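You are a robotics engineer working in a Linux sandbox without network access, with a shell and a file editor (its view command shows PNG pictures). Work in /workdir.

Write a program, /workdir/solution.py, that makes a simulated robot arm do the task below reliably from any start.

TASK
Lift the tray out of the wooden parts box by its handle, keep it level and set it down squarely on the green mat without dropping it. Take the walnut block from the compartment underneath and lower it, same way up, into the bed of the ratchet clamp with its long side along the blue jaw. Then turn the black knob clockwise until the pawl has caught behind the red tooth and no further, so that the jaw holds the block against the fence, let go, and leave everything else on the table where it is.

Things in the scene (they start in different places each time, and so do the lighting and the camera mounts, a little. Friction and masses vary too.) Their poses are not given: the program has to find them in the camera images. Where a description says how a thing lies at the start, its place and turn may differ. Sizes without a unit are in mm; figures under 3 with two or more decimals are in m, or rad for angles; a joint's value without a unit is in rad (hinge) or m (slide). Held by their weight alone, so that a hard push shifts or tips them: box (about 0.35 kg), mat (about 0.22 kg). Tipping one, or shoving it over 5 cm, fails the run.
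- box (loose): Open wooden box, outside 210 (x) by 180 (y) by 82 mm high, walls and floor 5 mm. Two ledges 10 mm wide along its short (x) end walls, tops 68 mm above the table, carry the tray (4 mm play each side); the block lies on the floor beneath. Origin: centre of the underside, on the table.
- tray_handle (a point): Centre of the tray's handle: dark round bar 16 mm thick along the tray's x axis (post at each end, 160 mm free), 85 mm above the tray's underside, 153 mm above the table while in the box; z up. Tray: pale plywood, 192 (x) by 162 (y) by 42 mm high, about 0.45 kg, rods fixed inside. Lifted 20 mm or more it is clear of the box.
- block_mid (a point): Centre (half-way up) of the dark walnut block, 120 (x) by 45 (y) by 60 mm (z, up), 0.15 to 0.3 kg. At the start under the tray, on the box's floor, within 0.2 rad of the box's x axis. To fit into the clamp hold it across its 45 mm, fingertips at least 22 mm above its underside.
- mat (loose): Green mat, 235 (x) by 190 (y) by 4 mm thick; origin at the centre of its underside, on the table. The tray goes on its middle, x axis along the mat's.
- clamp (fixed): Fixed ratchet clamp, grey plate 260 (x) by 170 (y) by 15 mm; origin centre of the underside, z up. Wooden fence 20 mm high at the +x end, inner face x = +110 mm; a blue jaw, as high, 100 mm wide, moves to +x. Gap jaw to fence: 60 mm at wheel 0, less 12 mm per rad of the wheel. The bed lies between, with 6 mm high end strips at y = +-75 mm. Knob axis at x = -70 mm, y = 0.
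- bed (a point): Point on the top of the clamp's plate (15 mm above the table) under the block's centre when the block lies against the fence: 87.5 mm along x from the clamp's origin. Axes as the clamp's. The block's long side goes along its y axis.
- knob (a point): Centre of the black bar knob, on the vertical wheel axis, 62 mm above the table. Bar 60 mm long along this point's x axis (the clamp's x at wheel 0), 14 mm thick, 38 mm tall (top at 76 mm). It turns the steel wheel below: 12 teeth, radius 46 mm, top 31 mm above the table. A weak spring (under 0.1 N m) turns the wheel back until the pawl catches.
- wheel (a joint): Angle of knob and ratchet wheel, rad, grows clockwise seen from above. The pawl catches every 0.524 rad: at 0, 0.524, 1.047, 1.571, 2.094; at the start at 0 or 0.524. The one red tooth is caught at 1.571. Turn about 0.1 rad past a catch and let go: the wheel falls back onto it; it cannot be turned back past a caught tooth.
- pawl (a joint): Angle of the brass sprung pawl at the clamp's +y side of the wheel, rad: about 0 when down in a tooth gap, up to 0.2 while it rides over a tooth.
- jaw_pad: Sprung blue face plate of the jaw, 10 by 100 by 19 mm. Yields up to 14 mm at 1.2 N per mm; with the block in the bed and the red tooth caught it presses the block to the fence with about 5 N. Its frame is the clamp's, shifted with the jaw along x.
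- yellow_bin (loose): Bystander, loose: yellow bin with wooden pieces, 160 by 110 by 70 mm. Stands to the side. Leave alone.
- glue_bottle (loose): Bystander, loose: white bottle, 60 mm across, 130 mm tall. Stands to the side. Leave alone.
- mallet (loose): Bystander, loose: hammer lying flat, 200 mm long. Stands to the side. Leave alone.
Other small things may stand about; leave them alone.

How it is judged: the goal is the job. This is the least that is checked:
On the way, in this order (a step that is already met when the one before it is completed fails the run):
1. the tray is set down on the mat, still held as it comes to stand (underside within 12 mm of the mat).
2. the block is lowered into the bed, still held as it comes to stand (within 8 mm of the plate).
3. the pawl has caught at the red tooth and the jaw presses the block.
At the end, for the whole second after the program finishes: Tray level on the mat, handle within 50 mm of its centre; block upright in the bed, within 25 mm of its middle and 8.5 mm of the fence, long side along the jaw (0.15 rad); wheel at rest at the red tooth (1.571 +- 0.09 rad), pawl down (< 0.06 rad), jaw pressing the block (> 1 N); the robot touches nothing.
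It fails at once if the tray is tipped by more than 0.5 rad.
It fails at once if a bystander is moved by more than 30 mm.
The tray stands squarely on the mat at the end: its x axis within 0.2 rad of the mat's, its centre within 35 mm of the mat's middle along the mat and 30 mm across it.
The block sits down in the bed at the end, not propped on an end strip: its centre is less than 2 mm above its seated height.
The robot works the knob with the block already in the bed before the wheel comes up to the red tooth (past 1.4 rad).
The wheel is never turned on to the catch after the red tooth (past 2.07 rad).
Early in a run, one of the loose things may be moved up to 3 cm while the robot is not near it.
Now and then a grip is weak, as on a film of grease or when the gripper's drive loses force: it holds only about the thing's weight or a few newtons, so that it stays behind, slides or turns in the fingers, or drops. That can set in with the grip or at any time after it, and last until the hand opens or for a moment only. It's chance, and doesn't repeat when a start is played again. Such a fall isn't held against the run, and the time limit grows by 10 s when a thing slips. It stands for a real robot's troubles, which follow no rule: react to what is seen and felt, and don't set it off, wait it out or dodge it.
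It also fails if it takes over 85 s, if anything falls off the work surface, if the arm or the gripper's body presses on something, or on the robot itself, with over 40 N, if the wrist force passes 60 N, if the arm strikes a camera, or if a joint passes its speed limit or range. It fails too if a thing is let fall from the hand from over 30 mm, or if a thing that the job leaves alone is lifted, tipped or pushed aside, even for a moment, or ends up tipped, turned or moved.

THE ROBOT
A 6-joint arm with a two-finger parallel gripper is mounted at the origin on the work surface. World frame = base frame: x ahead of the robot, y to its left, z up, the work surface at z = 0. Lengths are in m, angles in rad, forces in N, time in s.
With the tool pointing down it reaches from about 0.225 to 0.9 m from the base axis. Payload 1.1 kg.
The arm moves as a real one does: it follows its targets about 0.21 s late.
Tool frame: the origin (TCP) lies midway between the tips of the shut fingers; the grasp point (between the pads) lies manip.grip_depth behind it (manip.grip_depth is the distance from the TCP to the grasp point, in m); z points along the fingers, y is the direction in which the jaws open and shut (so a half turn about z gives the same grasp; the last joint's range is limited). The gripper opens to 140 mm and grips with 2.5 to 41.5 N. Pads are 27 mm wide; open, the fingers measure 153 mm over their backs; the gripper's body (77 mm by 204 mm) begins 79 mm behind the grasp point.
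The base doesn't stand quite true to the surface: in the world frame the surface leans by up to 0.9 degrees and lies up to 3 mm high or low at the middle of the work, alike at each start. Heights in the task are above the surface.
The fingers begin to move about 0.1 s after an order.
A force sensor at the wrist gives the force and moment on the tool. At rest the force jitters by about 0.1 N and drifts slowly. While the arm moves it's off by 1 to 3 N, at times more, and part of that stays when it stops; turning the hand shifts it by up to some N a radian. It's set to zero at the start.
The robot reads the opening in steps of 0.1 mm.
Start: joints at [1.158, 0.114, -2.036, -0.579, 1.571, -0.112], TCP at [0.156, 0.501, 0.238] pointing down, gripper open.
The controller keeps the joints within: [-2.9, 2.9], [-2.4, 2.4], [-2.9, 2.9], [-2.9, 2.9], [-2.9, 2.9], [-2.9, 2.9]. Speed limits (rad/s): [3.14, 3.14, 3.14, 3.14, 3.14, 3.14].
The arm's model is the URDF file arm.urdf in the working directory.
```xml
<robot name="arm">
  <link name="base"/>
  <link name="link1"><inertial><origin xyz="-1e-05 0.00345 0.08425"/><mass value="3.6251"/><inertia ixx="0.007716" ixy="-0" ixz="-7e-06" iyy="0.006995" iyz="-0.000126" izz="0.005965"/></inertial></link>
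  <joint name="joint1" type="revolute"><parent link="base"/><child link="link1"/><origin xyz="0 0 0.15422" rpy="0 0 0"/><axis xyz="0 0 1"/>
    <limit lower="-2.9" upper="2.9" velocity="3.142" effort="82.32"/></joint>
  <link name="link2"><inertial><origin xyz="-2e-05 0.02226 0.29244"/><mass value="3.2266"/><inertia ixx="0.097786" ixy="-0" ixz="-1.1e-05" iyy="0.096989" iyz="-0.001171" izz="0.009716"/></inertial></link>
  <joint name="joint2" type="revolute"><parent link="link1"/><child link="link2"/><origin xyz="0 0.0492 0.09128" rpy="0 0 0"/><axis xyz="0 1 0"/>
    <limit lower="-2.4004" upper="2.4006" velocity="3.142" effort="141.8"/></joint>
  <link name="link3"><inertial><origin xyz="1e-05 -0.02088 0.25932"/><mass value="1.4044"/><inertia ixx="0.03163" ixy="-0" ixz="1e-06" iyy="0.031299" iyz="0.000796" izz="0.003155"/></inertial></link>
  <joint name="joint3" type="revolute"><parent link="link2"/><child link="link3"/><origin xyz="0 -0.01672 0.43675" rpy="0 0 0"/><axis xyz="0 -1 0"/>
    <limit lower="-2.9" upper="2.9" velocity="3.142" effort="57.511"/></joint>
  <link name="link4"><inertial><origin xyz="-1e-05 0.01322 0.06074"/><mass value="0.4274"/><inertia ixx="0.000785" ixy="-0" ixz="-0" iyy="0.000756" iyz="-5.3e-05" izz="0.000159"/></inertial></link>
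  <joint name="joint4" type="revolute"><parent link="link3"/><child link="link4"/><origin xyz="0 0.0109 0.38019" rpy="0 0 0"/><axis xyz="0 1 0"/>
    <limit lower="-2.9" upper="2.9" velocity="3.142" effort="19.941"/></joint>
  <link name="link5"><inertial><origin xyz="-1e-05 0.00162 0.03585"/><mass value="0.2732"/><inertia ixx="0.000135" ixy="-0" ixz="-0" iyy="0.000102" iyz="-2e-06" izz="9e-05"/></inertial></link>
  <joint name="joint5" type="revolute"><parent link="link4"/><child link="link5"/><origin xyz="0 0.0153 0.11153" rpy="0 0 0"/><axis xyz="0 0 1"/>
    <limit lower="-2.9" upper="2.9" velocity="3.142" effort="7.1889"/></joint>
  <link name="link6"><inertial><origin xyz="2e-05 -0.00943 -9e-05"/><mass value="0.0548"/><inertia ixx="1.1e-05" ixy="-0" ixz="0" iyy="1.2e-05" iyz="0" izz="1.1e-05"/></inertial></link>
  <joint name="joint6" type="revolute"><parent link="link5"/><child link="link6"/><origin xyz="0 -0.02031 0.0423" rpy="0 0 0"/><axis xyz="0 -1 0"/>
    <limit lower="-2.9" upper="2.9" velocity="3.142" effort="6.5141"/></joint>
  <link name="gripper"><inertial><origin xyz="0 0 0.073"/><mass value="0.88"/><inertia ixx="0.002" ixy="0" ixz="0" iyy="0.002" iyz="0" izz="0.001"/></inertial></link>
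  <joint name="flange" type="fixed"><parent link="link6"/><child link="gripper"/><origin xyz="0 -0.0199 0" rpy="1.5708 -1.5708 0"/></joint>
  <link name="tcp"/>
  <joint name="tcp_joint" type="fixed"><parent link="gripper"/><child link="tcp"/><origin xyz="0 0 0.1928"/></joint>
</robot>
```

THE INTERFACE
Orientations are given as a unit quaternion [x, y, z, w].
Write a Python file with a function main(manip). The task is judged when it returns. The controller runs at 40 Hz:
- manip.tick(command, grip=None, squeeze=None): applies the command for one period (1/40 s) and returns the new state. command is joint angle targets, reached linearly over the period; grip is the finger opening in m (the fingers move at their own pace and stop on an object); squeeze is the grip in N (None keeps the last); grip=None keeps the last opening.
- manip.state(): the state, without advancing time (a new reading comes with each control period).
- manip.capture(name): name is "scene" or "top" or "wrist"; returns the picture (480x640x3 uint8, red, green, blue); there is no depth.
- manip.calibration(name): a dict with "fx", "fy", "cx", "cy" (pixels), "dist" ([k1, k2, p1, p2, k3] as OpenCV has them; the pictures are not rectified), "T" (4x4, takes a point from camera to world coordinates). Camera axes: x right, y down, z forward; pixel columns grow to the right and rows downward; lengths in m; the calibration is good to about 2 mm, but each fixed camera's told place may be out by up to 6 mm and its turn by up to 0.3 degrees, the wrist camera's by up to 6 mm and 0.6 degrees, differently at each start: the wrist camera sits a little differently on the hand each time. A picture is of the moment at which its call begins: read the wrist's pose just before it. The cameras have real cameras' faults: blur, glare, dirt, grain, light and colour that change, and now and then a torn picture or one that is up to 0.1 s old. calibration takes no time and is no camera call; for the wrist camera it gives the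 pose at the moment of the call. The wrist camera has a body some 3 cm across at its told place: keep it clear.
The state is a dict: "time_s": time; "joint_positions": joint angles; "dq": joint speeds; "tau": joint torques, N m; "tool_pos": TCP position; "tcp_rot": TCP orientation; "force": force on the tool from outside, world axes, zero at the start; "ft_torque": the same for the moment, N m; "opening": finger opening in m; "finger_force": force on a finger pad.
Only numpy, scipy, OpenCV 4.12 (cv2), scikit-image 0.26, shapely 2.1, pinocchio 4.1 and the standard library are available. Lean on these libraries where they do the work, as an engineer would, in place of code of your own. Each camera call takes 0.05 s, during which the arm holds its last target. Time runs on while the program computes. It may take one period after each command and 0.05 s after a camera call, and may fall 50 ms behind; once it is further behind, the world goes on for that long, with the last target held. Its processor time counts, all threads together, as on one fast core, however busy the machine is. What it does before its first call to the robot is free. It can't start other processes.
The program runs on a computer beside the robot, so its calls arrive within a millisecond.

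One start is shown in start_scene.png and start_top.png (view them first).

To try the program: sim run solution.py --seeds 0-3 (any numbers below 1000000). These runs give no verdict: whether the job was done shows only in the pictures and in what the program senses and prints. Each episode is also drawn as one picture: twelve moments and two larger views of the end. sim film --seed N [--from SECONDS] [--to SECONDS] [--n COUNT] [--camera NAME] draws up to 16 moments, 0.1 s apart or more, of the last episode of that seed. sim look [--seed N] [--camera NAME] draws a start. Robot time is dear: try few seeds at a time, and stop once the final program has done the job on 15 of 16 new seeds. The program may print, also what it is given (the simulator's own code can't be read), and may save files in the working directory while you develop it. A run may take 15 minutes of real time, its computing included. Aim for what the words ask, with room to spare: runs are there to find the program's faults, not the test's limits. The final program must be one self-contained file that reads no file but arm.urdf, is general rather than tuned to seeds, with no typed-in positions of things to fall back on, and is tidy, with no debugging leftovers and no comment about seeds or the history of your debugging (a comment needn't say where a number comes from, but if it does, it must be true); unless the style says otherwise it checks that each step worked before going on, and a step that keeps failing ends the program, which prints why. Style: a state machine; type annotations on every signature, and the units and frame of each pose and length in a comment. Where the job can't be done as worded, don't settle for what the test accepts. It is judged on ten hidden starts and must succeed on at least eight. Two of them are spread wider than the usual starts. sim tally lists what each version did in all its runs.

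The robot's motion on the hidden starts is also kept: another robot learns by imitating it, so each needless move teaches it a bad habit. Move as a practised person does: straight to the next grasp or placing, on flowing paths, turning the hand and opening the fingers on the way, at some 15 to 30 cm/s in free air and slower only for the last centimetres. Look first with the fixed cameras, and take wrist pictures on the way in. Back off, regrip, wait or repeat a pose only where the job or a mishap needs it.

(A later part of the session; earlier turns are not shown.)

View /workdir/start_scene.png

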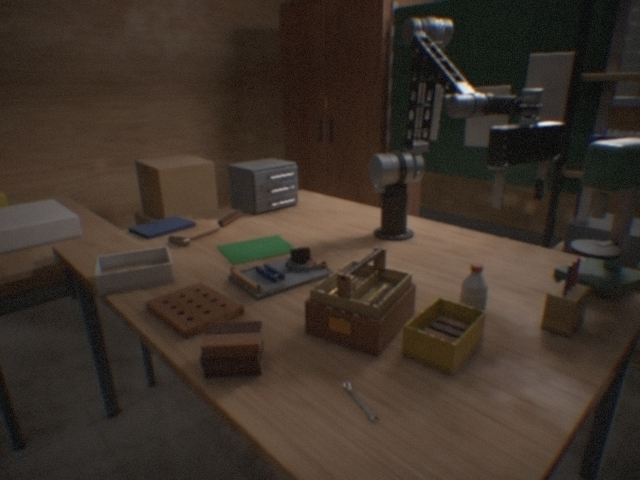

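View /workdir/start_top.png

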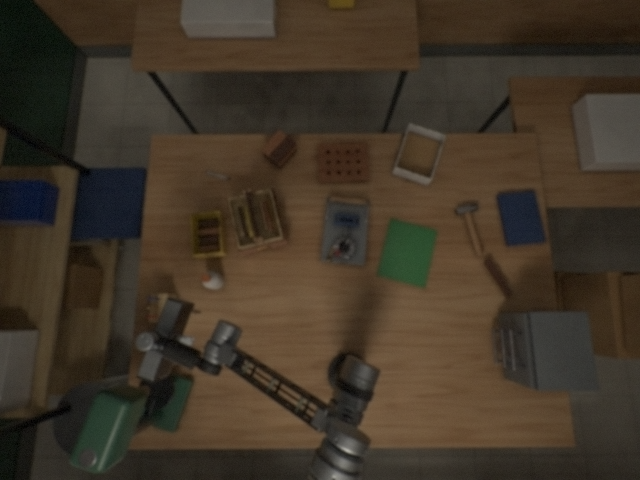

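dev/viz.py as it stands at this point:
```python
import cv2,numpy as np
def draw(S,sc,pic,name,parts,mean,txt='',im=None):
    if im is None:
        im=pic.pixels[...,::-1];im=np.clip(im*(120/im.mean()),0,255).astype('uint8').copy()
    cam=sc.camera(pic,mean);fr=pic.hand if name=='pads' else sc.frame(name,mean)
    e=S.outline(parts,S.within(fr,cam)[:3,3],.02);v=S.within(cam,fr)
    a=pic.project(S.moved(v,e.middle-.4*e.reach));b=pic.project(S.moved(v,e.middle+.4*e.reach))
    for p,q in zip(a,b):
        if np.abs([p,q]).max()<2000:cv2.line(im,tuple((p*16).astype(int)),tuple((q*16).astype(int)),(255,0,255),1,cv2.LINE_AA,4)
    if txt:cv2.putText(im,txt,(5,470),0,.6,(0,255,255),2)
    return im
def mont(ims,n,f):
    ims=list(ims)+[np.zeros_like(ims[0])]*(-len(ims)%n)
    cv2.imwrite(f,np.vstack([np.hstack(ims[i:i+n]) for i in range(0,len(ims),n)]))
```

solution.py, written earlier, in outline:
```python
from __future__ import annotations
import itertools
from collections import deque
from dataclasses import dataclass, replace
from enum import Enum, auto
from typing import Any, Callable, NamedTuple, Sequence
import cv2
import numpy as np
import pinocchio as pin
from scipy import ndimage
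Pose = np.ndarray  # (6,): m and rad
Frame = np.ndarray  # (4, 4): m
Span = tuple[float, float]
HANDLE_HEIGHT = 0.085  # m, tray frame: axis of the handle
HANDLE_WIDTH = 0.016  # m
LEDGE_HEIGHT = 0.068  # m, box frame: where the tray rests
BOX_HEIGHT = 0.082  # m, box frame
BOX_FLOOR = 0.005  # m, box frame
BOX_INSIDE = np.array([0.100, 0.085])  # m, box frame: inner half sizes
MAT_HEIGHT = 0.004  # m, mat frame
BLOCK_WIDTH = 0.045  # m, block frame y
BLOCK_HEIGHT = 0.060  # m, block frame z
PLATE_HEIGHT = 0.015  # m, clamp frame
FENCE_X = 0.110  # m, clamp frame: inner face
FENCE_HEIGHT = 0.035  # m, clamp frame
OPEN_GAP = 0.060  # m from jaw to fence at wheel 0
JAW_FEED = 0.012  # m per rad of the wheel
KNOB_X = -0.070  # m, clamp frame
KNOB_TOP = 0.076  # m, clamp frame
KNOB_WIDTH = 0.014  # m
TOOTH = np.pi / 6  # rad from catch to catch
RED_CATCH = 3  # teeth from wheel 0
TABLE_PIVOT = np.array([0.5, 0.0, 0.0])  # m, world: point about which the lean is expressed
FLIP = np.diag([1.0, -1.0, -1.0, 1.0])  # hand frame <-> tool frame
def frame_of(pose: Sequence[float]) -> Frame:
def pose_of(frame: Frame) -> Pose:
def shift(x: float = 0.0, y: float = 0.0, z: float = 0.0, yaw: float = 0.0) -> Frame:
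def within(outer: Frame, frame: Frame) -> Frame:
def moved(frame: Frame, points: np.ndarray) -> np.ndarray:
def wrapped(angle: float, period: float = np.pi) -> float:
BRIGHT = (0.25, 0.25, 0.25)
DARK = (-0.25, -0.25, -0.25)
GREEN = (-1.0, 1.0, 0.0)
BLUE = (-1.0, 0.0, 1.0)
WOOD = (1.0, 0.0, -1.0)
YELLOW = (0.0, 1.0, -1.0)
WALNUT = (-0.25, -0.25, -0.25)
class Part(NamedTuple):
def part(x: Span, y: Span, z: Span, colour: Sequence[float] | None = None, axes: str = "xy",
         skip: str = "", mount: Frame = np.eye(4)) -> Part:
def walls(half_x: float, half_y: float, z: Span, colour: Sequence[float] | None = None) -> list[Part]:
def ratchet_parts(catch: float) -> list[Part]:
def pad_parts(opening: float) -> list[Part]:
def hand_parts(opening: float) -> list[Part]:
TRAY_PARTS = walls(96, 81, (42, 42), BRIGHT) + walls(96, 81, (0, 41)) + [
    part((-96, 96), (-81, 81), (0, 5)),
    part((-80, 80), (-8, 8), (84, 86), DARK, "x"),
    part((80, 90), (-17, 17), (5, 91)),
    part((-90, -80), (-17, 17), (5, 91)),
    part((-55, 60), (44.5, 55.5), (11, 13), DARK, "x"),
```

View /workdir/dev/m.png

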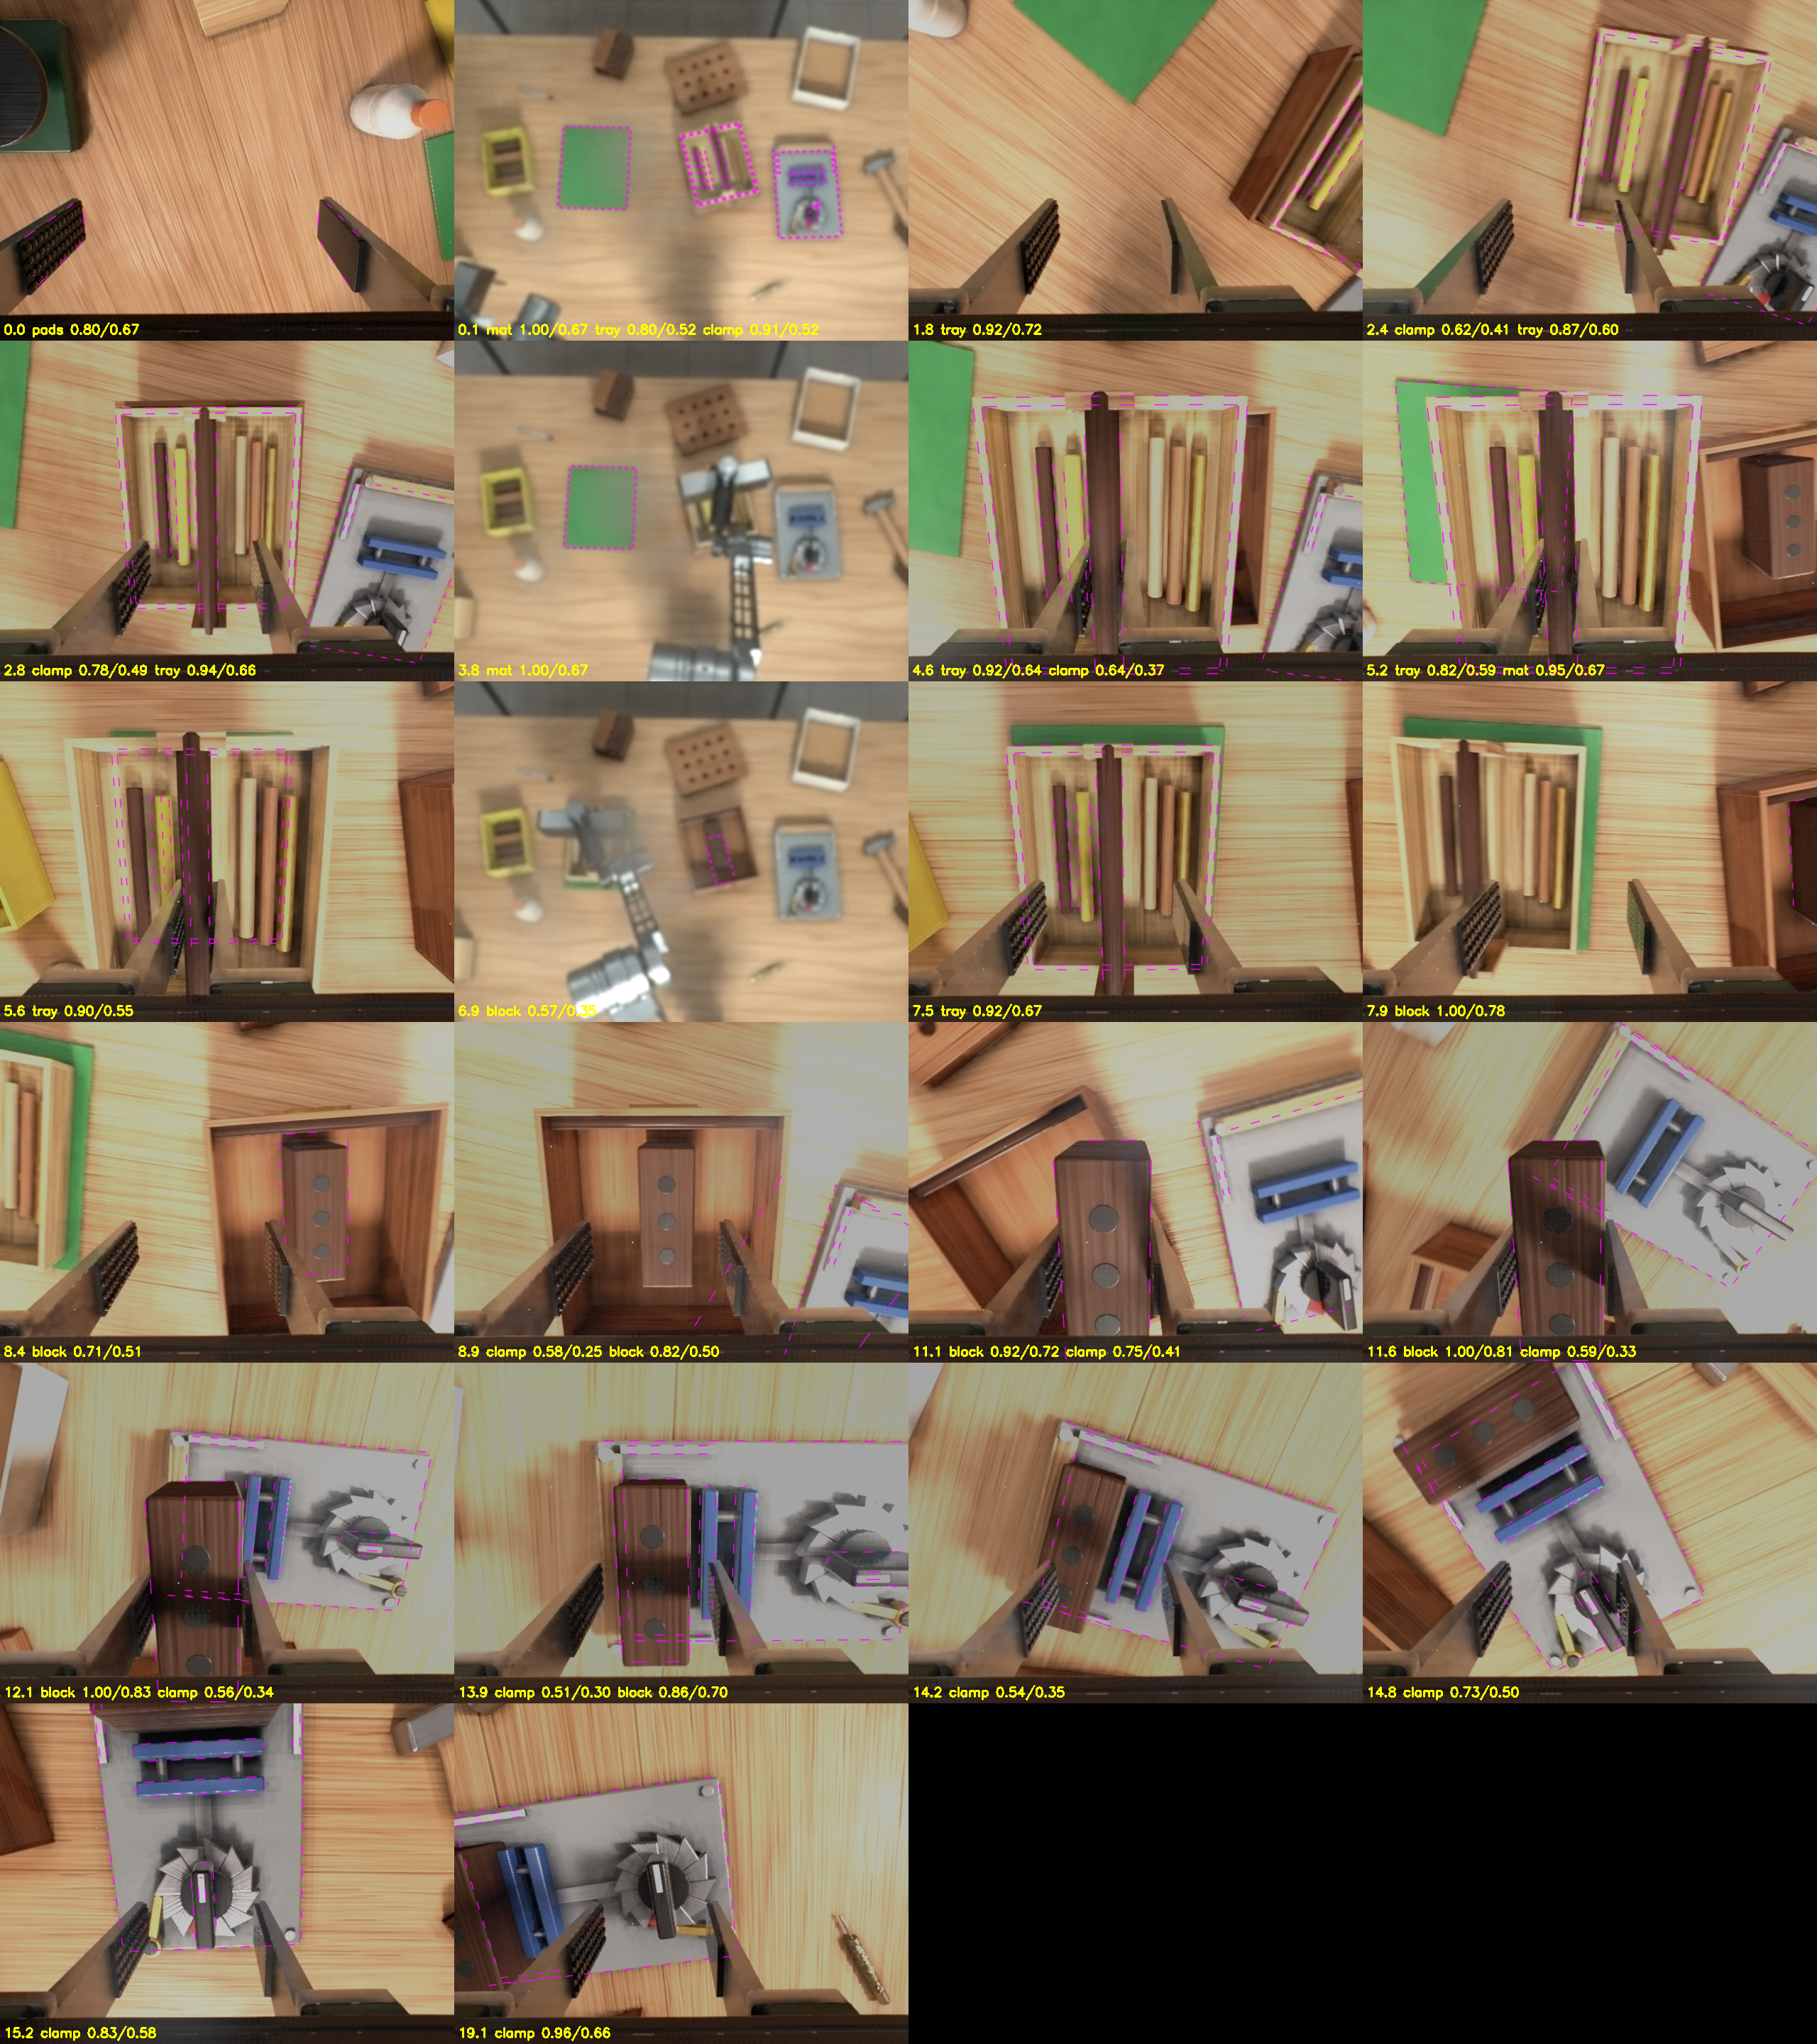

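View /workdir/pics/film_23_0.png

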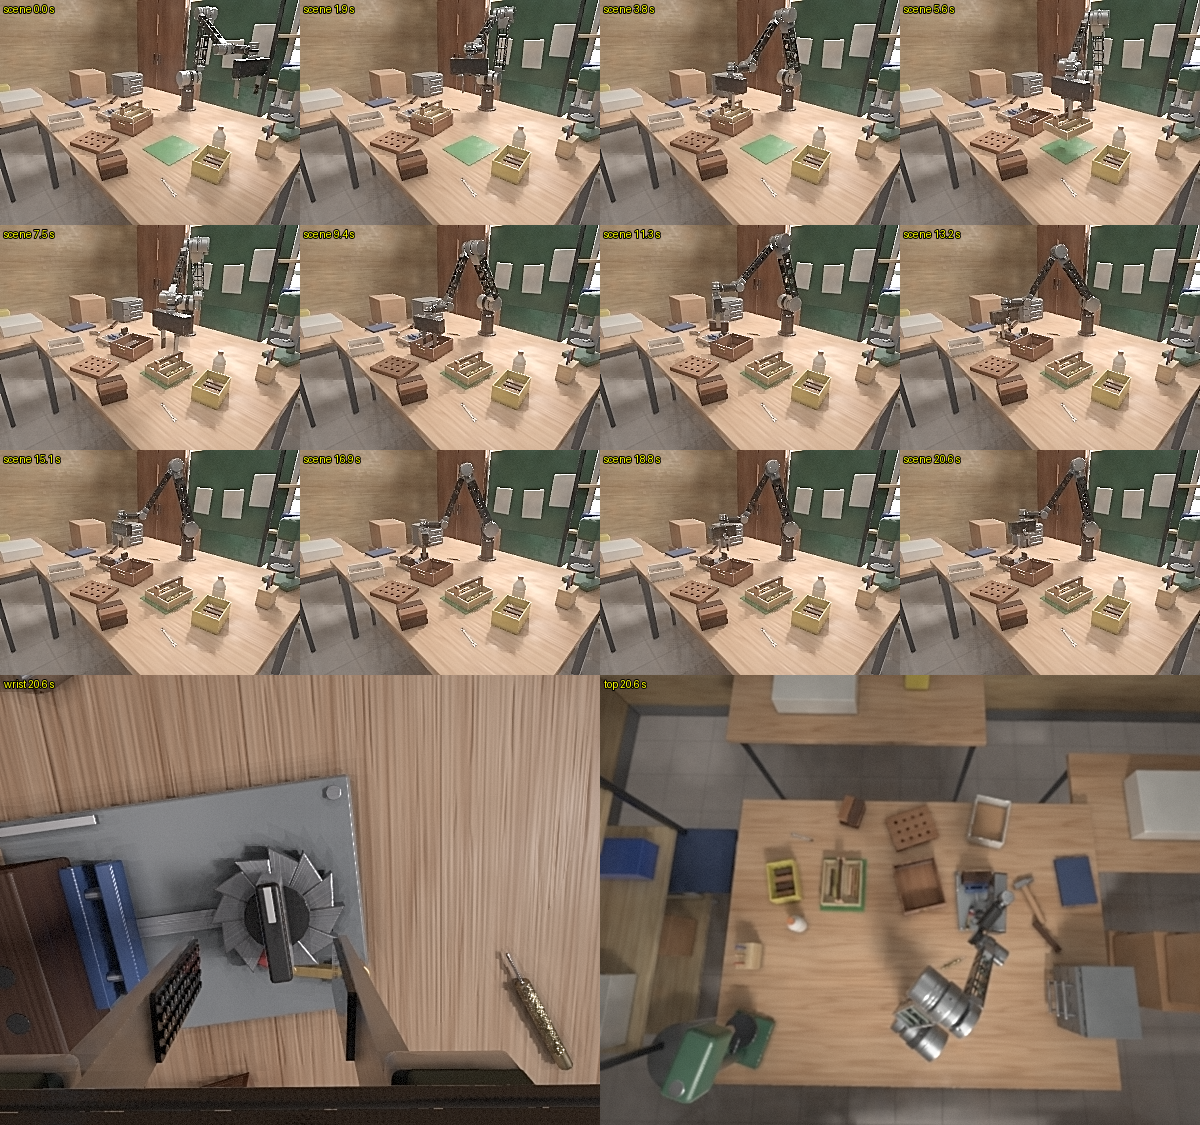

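```bash
cd /workdir/dev; python - <<'E'
import sys,pickle;sys.path.insert(0,'/workdir');import solution as S
from viz import *
np.set_printoptions(precision=1,suppress=True,linewidth=200)
r=pickle.load(open('/workdir/data/r_17732983.pkl','rb'))
for i,n,parts,sh,scr,m,tw in r['fits']:
    if sh:print(i,n,'%.2f %.2f'%(sh,scr),'age %.3f'%m[-1],m[:6]*1e3,m[14:17]*1e3,m[S.Scene.SLOT[n]]*1e3)
mont([cv2.resize(r['pics'][i][1]['pixels'][60:460,120:560,::-1],None,fx=1.4,fy=1.4,interpolation=cv2.INTER_CUBIC) for i in(12,13,14,15,16,17)],3,'m.png')
E
```

View /workdir/dev/m.png

```text
Traceback (most recent call last):
  File "<stdin>", line 6, in <module>
KeyError: 'pads'
```

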